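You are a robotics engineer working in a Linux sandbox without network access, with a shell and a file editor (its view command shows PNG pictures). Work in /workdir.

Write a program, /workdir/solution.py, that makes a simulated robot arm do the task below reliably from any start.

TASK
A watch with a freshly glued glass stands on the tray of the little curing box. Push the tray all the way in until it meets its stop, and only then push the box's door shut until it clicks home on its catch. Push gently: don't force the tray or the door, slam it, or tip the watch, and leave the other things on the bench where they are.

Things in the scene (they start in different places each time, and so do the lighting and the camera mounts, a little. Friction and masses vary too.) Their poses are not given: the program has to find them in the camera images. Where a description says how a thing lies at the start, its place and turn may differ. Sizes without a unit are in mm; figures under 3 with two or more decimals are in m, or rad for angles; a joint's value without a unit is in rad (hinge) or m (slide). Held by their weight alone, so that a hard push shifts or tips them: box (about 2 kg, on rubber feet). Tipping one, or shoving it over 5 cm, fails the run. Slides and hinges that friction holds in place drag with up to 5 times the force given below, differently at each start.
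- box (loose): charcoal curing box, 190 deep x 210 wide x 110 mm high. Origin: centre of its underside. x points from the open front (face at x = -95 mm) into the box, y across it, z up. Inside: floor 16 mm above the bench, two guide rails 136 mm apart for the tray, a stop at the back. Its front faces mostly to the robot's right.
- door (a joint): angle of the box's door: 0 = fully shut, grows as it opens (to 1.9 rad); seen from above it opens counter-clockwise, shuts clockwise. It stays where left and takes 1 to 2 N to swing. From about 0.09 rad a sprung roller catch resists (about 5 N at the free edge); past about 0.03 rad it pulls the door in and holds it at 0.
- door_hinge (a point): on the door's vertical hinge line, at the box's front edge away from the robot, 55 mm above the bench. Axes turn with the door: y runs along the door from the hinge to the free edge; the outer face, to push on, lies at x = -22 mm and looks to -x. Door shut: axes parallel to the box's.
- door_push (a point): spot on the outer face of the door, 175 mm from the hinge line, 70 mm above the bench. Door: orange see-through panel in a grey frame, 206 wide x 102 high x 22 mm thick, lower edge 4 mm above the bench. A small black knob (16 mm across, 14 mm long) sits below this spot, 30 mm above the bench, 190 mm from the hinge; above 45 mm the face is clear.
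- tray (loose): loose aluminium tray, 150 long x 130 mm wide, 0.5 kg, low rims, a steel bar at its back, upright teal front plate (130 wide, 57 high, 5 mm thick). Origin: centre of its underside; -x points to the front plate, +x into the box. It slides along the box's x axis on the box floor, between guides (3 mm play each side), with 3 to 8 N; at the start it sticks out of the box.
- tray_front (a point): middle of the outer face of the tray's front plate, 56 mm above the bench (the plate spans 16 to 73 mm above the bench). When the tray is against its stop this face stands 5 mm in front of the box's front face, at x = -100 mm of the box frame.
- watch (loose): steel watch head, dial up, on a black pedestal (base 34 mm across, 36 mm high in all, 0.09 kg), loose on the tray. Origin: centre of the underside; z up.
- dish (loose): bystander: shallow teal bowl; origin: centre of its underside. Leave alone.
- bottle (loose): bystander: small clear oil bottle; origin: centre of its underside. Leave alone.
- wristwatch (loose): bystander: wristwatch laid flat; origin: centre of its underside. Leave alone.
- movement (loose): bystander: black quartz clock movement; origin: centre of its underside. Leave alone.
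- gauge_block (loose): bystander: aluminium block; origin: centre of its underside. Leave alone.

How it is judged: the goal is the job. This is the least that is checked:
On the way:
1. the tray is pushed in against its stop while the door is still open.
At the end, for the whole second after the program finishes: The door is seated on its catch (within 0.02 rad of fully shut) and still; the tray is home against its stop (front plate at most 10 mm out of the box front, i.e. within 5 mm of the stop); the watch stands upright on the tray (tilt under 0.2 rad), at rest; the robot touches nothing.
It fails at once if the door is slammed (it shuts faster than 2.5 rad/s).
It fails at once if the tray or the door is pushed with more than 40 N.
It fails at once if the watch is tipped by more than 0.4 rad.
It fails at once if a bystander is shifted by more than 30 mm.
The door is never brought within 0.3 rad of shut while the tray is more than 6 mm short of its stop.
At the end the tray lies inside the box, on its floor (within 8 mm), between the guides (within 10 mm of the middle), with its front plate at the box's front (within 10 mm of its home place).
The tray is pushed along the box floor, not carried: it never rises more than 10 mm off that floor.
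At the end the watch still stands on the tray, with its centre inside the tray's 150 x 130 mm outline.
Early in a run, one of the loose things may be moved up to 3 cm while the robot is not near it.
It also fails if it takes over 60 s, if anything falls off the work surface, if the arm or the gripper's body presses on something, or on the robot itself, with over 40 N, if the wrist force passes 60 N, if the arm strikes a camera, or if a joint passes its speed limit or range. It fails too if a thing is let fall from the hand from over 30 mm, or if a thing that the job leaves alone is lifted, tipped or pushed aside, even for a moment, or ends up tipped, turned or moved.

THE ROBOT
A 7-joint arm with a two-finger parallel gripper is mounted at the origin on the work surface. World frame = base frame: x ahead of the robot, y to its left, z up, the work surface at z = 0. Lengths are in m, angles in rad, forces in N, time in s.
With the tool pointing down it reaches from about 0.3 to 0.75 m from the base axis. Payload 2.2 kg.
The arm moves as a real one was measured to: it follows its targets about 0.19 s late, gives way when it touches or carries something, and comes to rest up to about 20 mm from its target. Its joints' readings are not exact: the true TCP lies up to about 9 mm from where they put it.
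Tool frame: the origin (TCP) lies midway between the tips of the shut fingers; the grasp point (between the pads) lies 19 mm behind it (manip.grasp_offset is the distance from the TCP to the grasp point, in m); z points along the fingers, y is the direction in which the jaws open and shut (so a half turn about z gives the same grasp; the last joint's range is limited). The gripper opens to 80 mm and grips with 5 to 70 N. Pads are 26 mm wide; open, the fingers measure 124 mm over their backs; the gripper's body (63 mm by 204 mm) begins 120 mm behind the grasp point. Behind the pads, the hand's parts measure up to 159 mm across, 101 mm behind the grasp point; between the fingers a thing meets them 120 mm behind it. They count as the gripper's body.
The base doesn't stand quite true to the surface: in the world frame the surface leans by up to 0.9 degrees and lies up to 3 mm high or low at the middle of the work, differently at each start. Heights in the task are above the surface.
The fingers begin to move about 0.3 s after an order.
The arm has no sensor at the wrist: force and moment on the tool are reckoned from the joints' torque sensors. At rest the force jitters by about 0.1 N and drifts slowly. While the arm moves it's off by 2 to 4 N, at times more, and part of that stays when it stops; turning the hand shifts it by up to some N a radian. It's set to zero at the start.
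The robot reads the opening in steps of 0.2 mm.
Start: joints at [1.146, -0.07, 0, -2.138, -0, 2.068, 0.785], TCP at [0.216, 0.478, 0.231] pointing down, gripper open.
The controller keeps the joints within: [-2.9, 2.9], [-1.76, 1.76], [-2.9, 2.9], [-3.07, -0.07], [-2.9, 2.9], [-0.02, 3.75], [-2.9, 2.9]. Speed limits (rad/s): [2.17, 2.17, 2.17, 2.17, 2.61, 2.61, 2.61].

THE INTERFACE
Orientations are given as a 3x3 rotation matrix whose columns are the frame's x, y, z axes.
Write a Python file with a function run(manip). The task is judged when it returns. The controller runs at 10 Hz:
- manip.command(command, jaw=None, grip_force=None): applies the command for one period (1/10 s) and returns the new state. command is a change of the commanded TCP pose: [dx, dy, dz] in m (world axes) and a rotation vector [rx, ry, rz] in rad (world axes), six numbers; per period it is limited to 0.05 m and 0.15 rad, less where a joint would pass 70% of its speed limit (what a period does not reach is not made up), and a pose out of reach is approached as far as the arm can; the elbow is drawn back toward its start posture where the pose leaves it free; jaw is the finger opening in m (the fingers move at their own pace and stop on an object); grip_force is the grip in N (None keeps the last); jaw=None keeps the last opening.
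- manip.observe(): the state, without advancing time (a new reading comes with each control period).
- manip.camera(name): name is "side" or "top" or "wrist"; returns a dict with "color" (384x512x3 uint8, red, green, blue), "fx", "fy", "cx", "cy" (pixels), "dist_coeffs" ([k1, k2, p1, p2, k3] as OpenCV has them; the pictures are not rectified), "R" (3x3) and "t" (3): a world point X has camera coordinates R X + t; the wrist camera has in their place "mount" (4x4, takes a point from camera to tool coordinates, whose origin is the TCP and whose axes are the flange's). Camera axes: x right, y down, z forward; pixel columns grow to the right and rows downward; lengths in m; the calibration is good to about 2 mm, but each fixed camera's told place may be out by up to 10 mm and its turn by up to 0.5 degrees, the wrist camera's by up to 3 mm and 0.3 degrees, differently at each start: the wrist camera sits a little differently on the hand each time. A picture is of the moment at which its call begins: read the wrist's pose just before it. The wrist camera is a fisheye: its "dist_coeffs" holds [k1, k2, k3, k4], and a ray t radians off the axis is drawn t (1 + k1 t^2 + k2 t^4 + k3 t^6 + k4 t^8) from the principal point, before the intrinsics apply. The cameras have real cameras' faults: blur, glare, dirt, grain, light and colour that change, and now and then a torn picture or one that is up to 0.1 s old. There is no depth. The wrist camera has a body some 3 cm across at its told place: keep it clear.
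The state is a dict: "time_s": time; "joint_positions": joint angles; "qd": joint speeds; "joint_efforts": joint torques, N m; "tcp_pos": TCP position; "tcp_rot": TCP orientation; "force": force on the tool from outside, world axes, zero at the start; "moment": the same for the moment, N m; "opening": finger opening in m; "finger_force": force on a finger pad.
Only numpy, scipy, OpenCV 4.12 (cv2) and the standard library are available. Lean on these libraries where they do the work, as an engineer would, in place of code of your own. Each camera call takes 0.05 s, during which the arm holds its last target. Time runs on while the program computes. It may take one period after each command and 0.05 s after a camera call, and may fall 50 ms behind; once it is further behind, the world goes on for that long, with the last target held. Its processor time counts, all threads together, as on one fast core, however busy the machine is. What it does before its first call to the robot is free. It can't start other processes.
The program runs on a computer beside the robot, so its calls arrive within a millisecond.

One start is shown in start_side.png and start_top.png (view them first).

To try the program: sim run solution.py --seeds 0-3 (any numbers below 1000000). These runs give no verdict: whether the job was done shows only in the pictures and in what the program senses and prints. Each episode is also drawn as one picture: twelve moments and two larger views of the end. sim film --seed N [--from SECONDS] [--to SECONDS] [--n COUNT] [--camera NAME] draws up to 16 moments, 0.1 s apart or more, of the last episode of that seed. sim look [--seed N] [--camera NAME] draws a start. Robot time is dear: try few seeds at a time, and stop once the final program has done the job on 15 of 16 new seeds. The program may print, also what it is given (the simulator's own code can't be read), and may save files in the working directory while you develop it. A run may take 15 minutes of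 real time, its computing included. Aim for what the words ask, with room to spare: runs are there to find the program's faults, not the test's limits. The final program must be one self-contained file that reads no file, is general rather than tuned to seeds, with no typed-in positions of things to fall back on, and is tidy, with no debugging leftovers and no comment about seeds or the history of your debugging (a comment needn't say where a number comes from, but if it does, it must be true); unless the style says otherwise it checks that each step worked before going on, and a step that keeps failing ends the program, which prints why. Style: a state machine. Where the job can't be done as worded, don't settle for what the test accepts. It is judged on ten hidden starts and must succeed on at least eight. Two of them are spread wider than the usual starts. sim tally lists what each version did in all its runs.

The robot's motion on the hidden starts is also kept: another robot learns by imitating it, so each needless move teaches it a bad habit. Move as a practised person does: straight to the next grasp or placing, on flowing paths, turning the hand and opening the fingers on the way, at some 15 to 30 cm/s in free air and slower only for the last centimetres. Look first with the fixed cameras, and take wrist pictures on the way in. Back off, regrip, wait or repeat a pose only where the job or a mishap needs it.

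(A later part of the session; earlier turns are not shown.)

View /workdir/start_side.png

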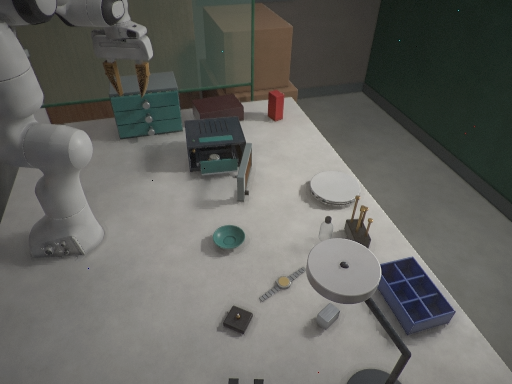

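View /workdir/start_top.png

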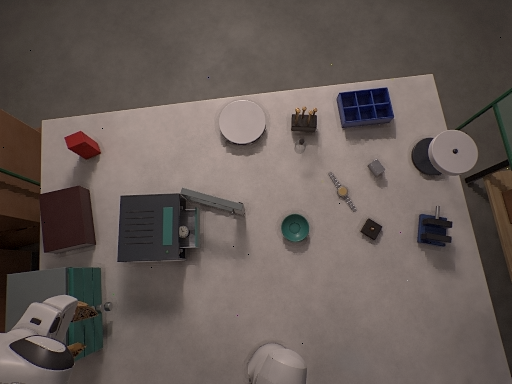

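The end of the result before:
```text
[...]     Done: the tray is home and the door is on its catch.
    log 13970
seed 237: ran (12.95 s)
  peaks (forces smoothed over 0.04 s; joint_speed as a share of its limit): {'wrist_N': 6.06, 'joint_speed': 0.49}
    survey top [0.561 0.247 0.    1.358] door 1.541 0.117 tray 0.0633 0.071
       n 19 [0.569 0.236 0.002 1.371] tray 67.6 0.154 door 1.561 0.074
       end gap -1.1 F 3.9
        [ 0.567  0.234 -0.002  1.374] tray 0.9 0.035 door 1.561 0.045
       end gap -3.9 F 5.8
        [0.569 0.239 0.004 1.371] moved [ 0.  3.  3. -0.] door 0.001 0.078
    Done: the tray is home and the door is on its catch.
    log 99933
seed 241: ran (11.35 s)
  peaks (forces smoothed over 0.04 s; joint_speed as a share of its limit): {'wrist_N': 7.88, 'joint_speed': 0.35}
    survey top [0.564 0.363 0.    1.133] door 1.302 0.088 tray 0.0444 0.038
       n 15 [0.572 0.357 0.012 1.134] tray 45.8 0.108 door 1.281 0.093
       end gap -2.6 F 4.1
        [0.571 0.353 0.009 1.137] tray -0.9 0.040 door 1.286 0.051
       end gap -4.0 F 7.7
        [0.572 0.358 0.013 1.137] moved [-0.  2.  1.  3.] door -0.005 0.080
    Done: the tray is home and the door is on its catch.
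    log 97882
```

```bash
cd /workdir/dev; cat > t13.py <<'E'
import pickle,sys
from x import *
np.set_printoptions(suppress=True,linewidth=220,precision=2)
S_=np.array([[.013*i,(.002+.35*s)*j,-s] for s in np.linspace(0,.115,12) for i in(-1,0,1) for j in(-1,0,1)])
def dist(T,F,b):
    p=apply(np.linalg.inv(F)@T,S_);return np.linalg.norm(np.maximum(0,np.maximum(b[0]-p,p-b[1])),axis=1).min()*1e3
for key in '23115 12473 28067 13970 99933 97882 6478 27953'.split():
    log,shots=pickle.load(open(f'data/r{key}.pkl','rb'))
    t=np.array([s['time_s'] for c,s,n in log]);P=np.array([s['tcp_pos'] for c,s,n in log]);Q=np.array([s['joint_positions'] for c,s,n in log])
    f=lambda ph,fn:[fn(pose(s['tcp_pos'],s['tcp_rot']),n) for c,s,n in log if n['ph']==ph]
    dd=lambda T,n:dist(T,door_frame(n['box'],n['door']),DOOR)
    r=np.array(f('SWING_DOOR',lambda T,n:apply(np.linalg.inv(door_frame(n['box'],0)),T[:3,3])));rad=np.sqrt(r[:,0]**2+r[:,1]**2-.035**2)*1e3
    print(key,'box %.0f door(tray) %.0f door(cross) %.0f lid %.1f | radius %.0f-%.0f z %.0f-%.0f | q4 %.2f q3 %.2f'%(min(f('REACH_TRAY',lambda T,n:dist(T,box_frame(n['box']),BOX))),min(f('REACH_TRAY',dd)+f('PUSH_TRAY',dd)),min(f('REACH_DOOR',dd)),min(f('PUSH_TRAY',lambda T,n:dist(T,box_frame(n['box']),LID))),rad.min(),rad.max(),r[:,2].min()*1e3,r[:,2].max()*1e3,Q[:,3].min(),abs(Q[:,2]).max()))
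    if key in('28067','23115'): print((np.linalg.norm(np.diff(P,axis=0),axis=1)/np.diff(t)*100).round().astype(int))
E
python3 t13.py; cd ..; sim run solution.py --seeds 1000-1007 | grep -v printed
```

```text
23115 box 92 door(tray) 40 door(cross) 21 lid 14.7 | radius 172-187 z 66-75 | q4 -2.68 q3 0.52
[ 3 12 22 28 27 26 26 25 23 23 23 23 20 16 11  7  5  6  6  6  4  5  6  6  7  7  6  6  5  4  3  1  0  0  0  2  8 20 28 29 27 25 24 22 19 13  5  4  7  9 12 14 16 17 16 16 14 11  8  6  6  6  3  0  0  1  2  3  5  4  1  0  0
  3  9  7]
12473 box 75 door(tray) 61 door(cross) 27 lid 16.2 | radius 168-181 z 63-71 | q4 -2.61 q3 0.80
28067 box 40 door(tray) 58 door(cross) 27 lid 14.9 | radius 171-183 z 63-71 | q4 -2.69 q3 0.89
[ 3 12 22 28 28 27 26 26 26 25 24 23 25 24 24 21 19 16 12  8  5  5  4  5  6  6  6  5  3  2  1  1  1  0  0  4 12 20 28 27 25 23 27 25 24 14  6  4  6  8 11 13 15 16 16 17 17 16 13  9  7  6  2  0  0  1  3  4  6  1  0  0  3
 10  9]
13970 box 89 door(tray) 70 door(cross) 19 lid 16.5 | radius 171-187 z 65-75 | q4 -2.64 q3 0.49
99933 box 74 door(tray) 74 door(cross) 23 lid 14.7 | radius 169-181 z 62-73 | q4 -2.64 q3 0.78
97882 box 80 door(tray) 50 door(cross) 23 lid 13.2 | radius 170-188 z 66-75 | q4 -2.57 q3 0.48
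6478 box 97 door(tray) 52 door(cross) 25 lid 14.5 | radius 172-186 z 67-75 | q4 -2.69 q3 0.44
27953 box 102 door(tray) 60 door(cross) 29 lid 13.5 | radius 173-185 z 67-76 | q4 -2.74 q3 0.43
seed 1000: ran (11.2 s)
  peaks (forces smoothed over 0.04 s; joint_speed as a share of its limit): {'wrist_N': 7.88, 'joint_speed': 0.33}
    Done: the tray is home and the door is on its catch.
seed 1001: ran (12.45 s)
  peaks (forces smoothed over 0.04 s; joint_speed as a share of its limit): {'wrist_N': 7.29, 'joint_speed': 0.48}
    Done: the tray is home and the door is on its catch.
seed 1002: ran (11.05 s)
  peaks (forces smoothed over 0.04 s; joint_speed as a share of its limit): {'wrist_N': 7.84, 'joint_speed': 0.34}
    Done: the tray is home and the door is on its catch.
seed 1003: ran (12.15 s)
  peaks (forces smoothed over 0.04 s; joint_speed as a share of its limit): {'wrist_N': 7.55, 'joint_speed': 0.51}
    Done: the tray is home and the door is on its catch.
seed 1004: ran (11.4 s)
  peaks (forces smoothed over 0.04 s; joint_speed as a share of its limit): {'wrist_N': 7.87, 'joint_speed': 0.37}
    Done: the tray is home and the door is on its catch.
seed 1005: ran (11.4 s)
  peaks (forces smoothed over 0.04 s; joint_speed as a share of its limit): {'wrist_N': 8.02, 'joint_speed': 0.41}
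    Done: the tray is home and the door is on its catch.
seed 1006: ran (11.05 s)
  peaks (forces smoothed over 0.04 s; joint_speed as a share of its limit): {'wrist_N': 7.51, 'joint_speed': 0.35}
    Done: the tray is home and the door is on its catch.
seed 1007: ran (10.5 s)
  peaks (forces smoothed over 0.04 s; joint_speed as a share of its limit): {'wrist_N': 7.94, 'joint_speed': 0.35}
    Done: the tray is home and the door is on its catch.
seed 1000 drawn, picture: /workdir/pics/film_58_1000.png
seed 1001 drawn, picture: /workdir/pics/film_58_1001.png
seed 1002 drawn, picture: /workdir/pics/film_58_1002.png
seed 1003 drawn, picture: /workdir/pics/film_58_1003.png
seed 1004 drawn, picture: /workdir/pics/film_58_1004.png
seed 1005 drawn, picture: /workdir/pics/film_58_1005.png
seed 1006 drawn, picture: /workdir/pics/film_58_1006.png
seed 1007 drawn, picture: /workdir/pics/film_58_1007.png
8 run
```

```bash
cd /workdir; sim run solution.py --seeds 1008-1015 | grep -vE "printed|drawn"; python3 - <<'E'
import cv2,glob,numpy as np
W=[];T=[]
for s in range(1000,1016):
    im=cv2.imread(glob.glob(f'pics/film_*_{s}.png')[0]);w=im[675:975,130:560].copy();t=im[740:1040,640:1160].copy()
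    for x in(w,t):cv2.putText(x,str(s),(5,290),0,.7,(0,255,255),2)
    W.append(w);T.append(t)
for n,L in(('a',W),('b',T)):cv2.imwrite(f'dev/{n}.png',np.vstack([np.hstack(L[j:j+4]) for j in range(0,16,4)]))
E
sim film --seed 1003 --from 2 --to 9 --n 16 --camera wrist
```

View /workdir/dev/a.png

View /workdir/dev/b.png

```text
seed 1008: ran (11.85 s)
  peaks (forces smoothed over 0.04 s; joint_speed as a share of its limit): {'wrist_N': 6.97, 'joint_speed': 0.38}
    Done: the tray is home and the door is on its catch.
seed 1009: ran (11.8 s)
  peaks (forces smoothed over 0.04 s; joint_speed as a share of its limit): {'wrist_N': 8.03, 'joint_speed': 0.35}
    Done: the tray is home and the door is on its catch.
seed 1010: ran (12.05 s)
  peaks (forces smoothed over 0.04 s; joint_speed as a share of its limit): {'wrist_N': 6.68, 'joint_speed': 0.45}
    Done: the tray is home and the door is on its catch.
seed 1011: ran (10.65 s)
  peaks (forces smoothed over 0.04 s; joint_speed as a share of its limit): {'wrist_N': 7.24, 'joint_speed': 0.34}
    Done: the tray is home and the door is on its catch.
seed 1012: ran (11.35 s)
  peaks (forces smoothed over 0.04 s; joint_speed as a share of its limit): {'wrist_N': 9.01, 'joint_speed': 0.37}
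    Done: the tray is home and the door is on its catch.
seed 1013: ran (11.75 s)
  peaks (forces smoothed over 0.04 s; joint_speed as a share of its limit): {'wrist_N': 7.16, 'joint_speed': 0.42}
    Done: the tray is home and the door is on its catch.
seed 1014: ran (12.5 s)
  peaks (forces smoothed over 0.04 s; joint_speed as a share of its limit): {'wrist_N': 7.57, 'joint_speed': 0.44}
    Done: the tray is home and the door is on its catch.
seed 1015: ran (11.4 s)
  peaks (forces smoothed over 0.04 s; joint_speed as a share of its limit): {'wrist_N': 8.43, 'joint_speed': 0.36}
    Done: the tray is home and the door is on its catch.
8 run
picture: /workdir/pics/part_0_1003.png
```

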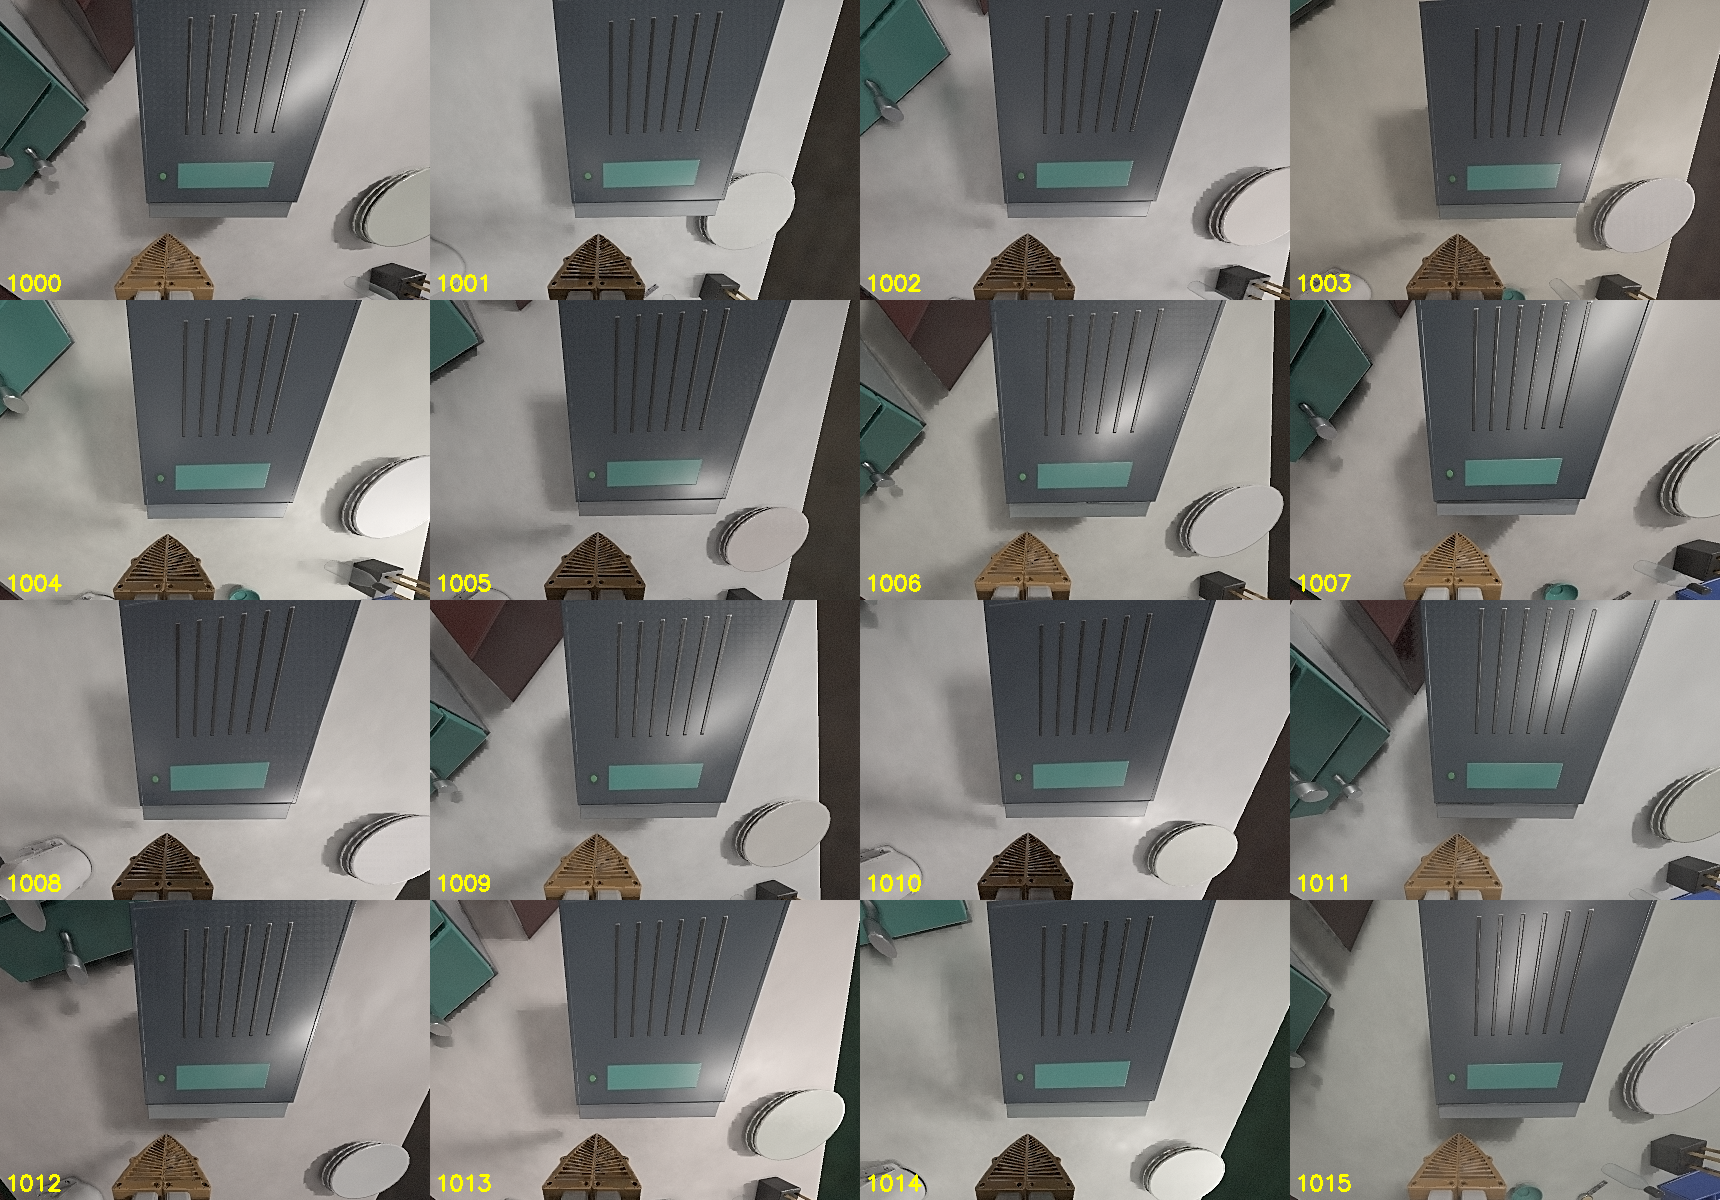

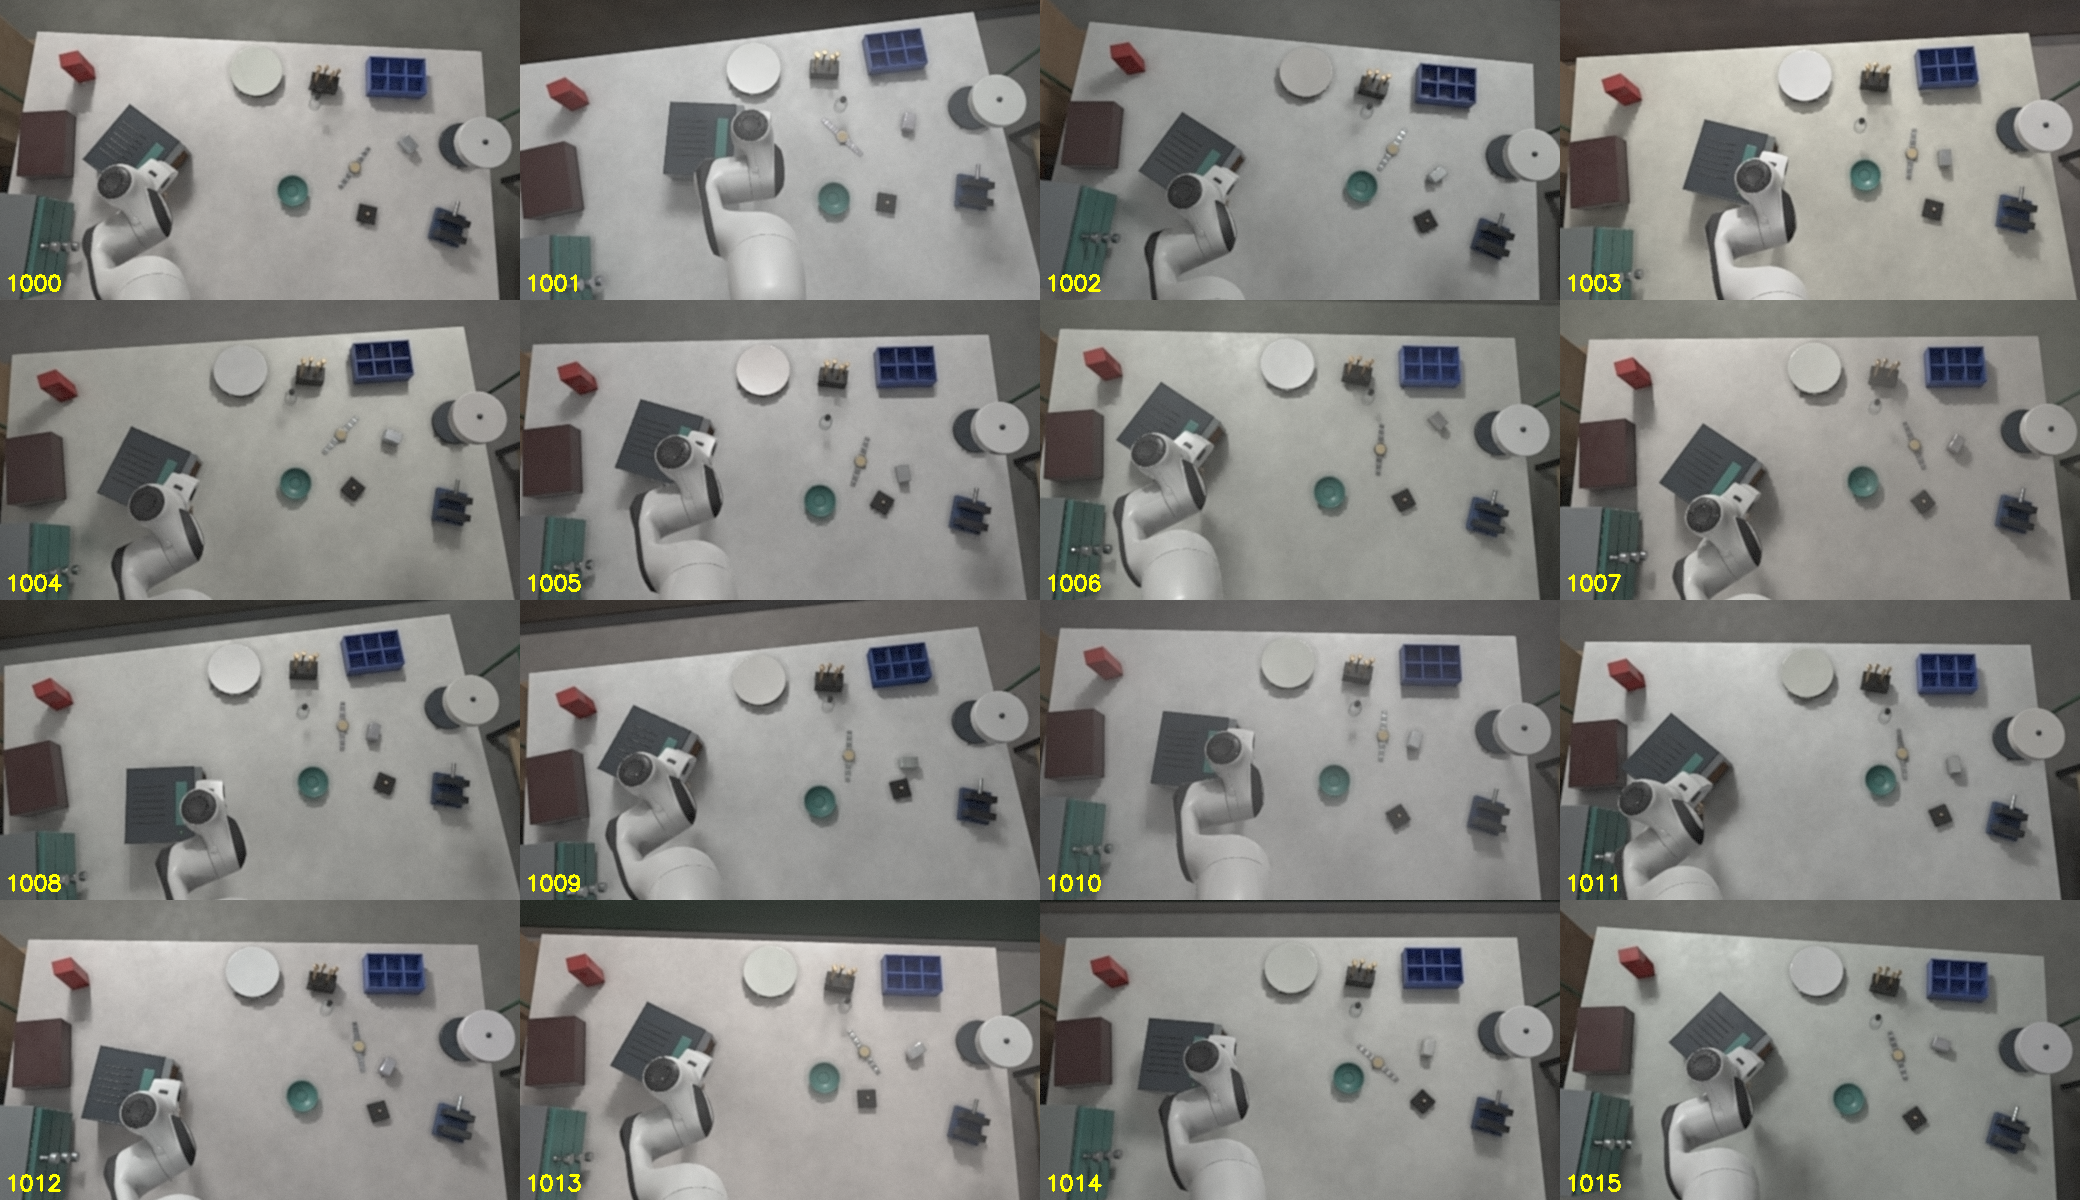

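```bash
cd /workdir; for s in 1001 1003 1008 1010 1012 1014; do sim film --seed $s --from 0 --to 6.3 --n 2 --camera side | awk '{print $2}'; done > dev/f.txt; python3 - <<'E'
import cv2,numpy as np
L=[cv2.imread(f) for f in open('dev/f.txt').read().split()];print(L[0].shape)
t=[]
for im in L:
    h,w=im.shape[:2];n=max(1,round(w/(h*4/3)));w//=n
    t.append(np.vstack([cv2.resize(im[int(h*.25):int(h*.58),k*w+int(w*.33):k*w+int(w*.6)],(320,294),interpolation=cv2.INTER_CUBIC) for k in(0,1)]))
cv2.imwrite('dev/a.png',(255*(np.hstack(t)/255.)**.65).astype(np.uint8))
E
sim tally | tail -8; sed -n '230,$p' solution.py | grep -nE "print|NOTE|DBG"; awk 'length>120' solution.py; wc -l solution.py
```

View /workdir/dev/a.png

View /workdir/pics/part_0_1003.png

```text
(450, 1200, 3)
version 3, dev/x.py: 1 runs, on seeds 0; peak wrist force 8 N, highest fall 0 mm, largest shift of a thing to be left alone 0 mm
version 4, dev/x.py: 4 runs, on seeds 1-3,22; peak wrist force 9 N, highest fall 0 mm, largest shift of a thing to be left alone 0 mm
version 5, dev/x.py: 6 runs, on seeds 4-9; peak wrist force 10 N, highest fall 0 mm, largest shift of a thing to be left alone 0 mm
version 6, dev/inj.py: 1 runs, on seeds 10; peak wrist force 8 N, highest fall 0 mm, largest shift of a thing to be left alone 0 mm
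version 7, dev/x.py: 6 runs, on seeds 11-16; peak wrist force 8 N, highest fall 0 mm, largest shift of a thing to be left alone 0 mm
version 8, dev/inj.py: 1 runs, on seeds 10; peak wrist force 9 N, highest fall 0 mm, largest shift of a thing to be left alone 0 mm
version 9, dev/x.py: 6 runs, on seeds 204,215,220,228,237,241; peak wrist force 8 N, highest fall 0 mm, largest shift of a thing to be left alone 0 mm
version 10, solution.py as it stands: 16 runs, on seeds 1000-1015; peak wrist force 9 N, highest fall 0 mm, largest shift of a thing to be left alone 0 mm
199:            print("Done: the tray is home and the door is on its catch.")
203:            print(f"Stopped in {self.state.name}: {reason}.")
209:        print(f"{self.state.name}: {why}; going to {state.name}.")
603 solution.py
```

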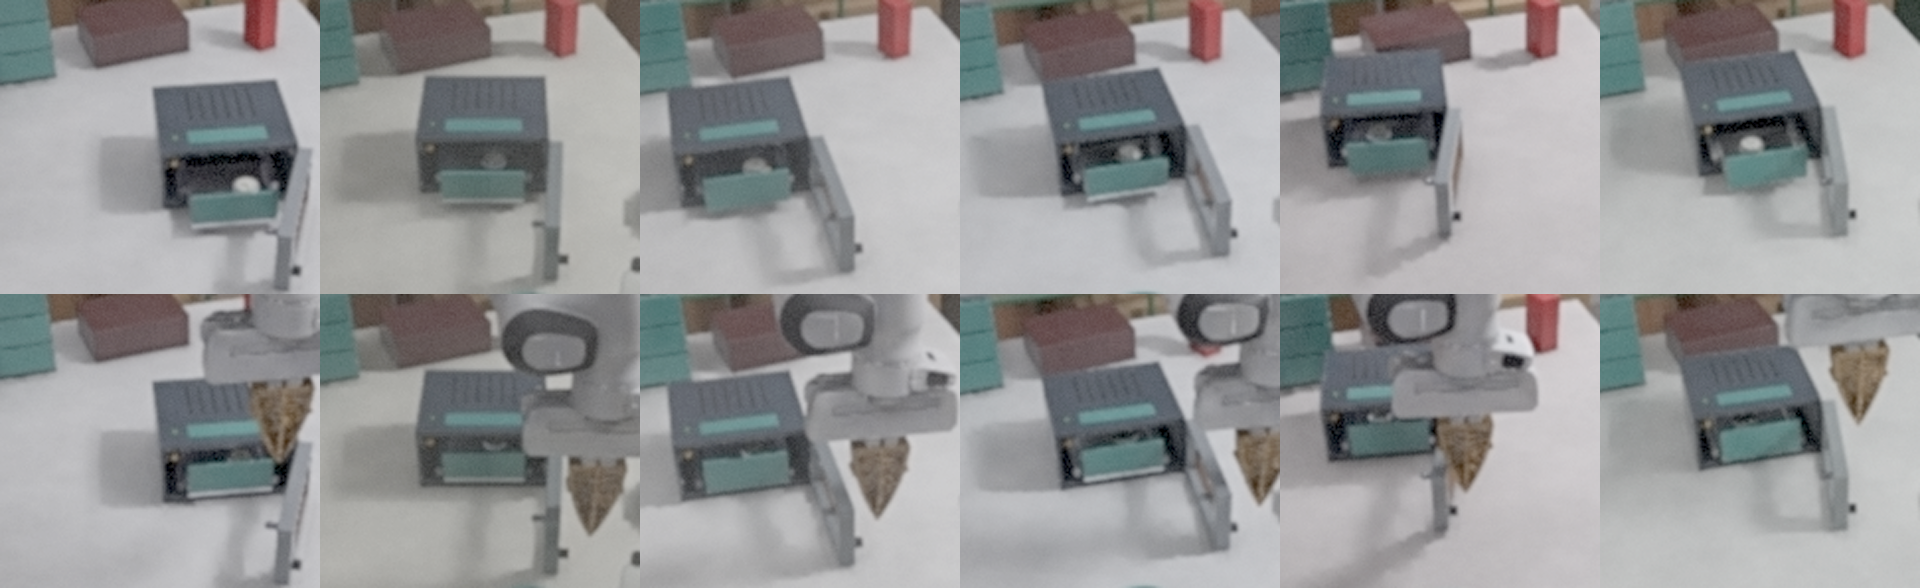

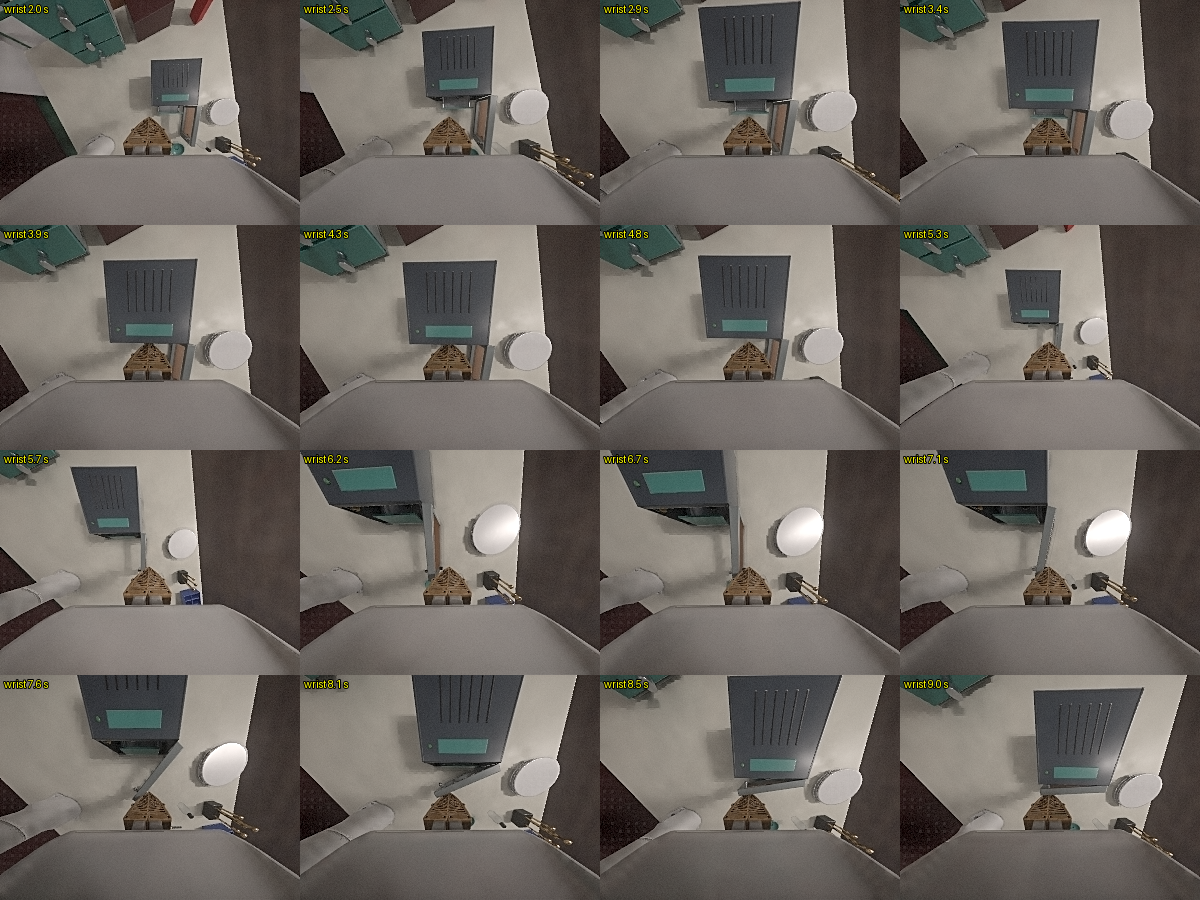

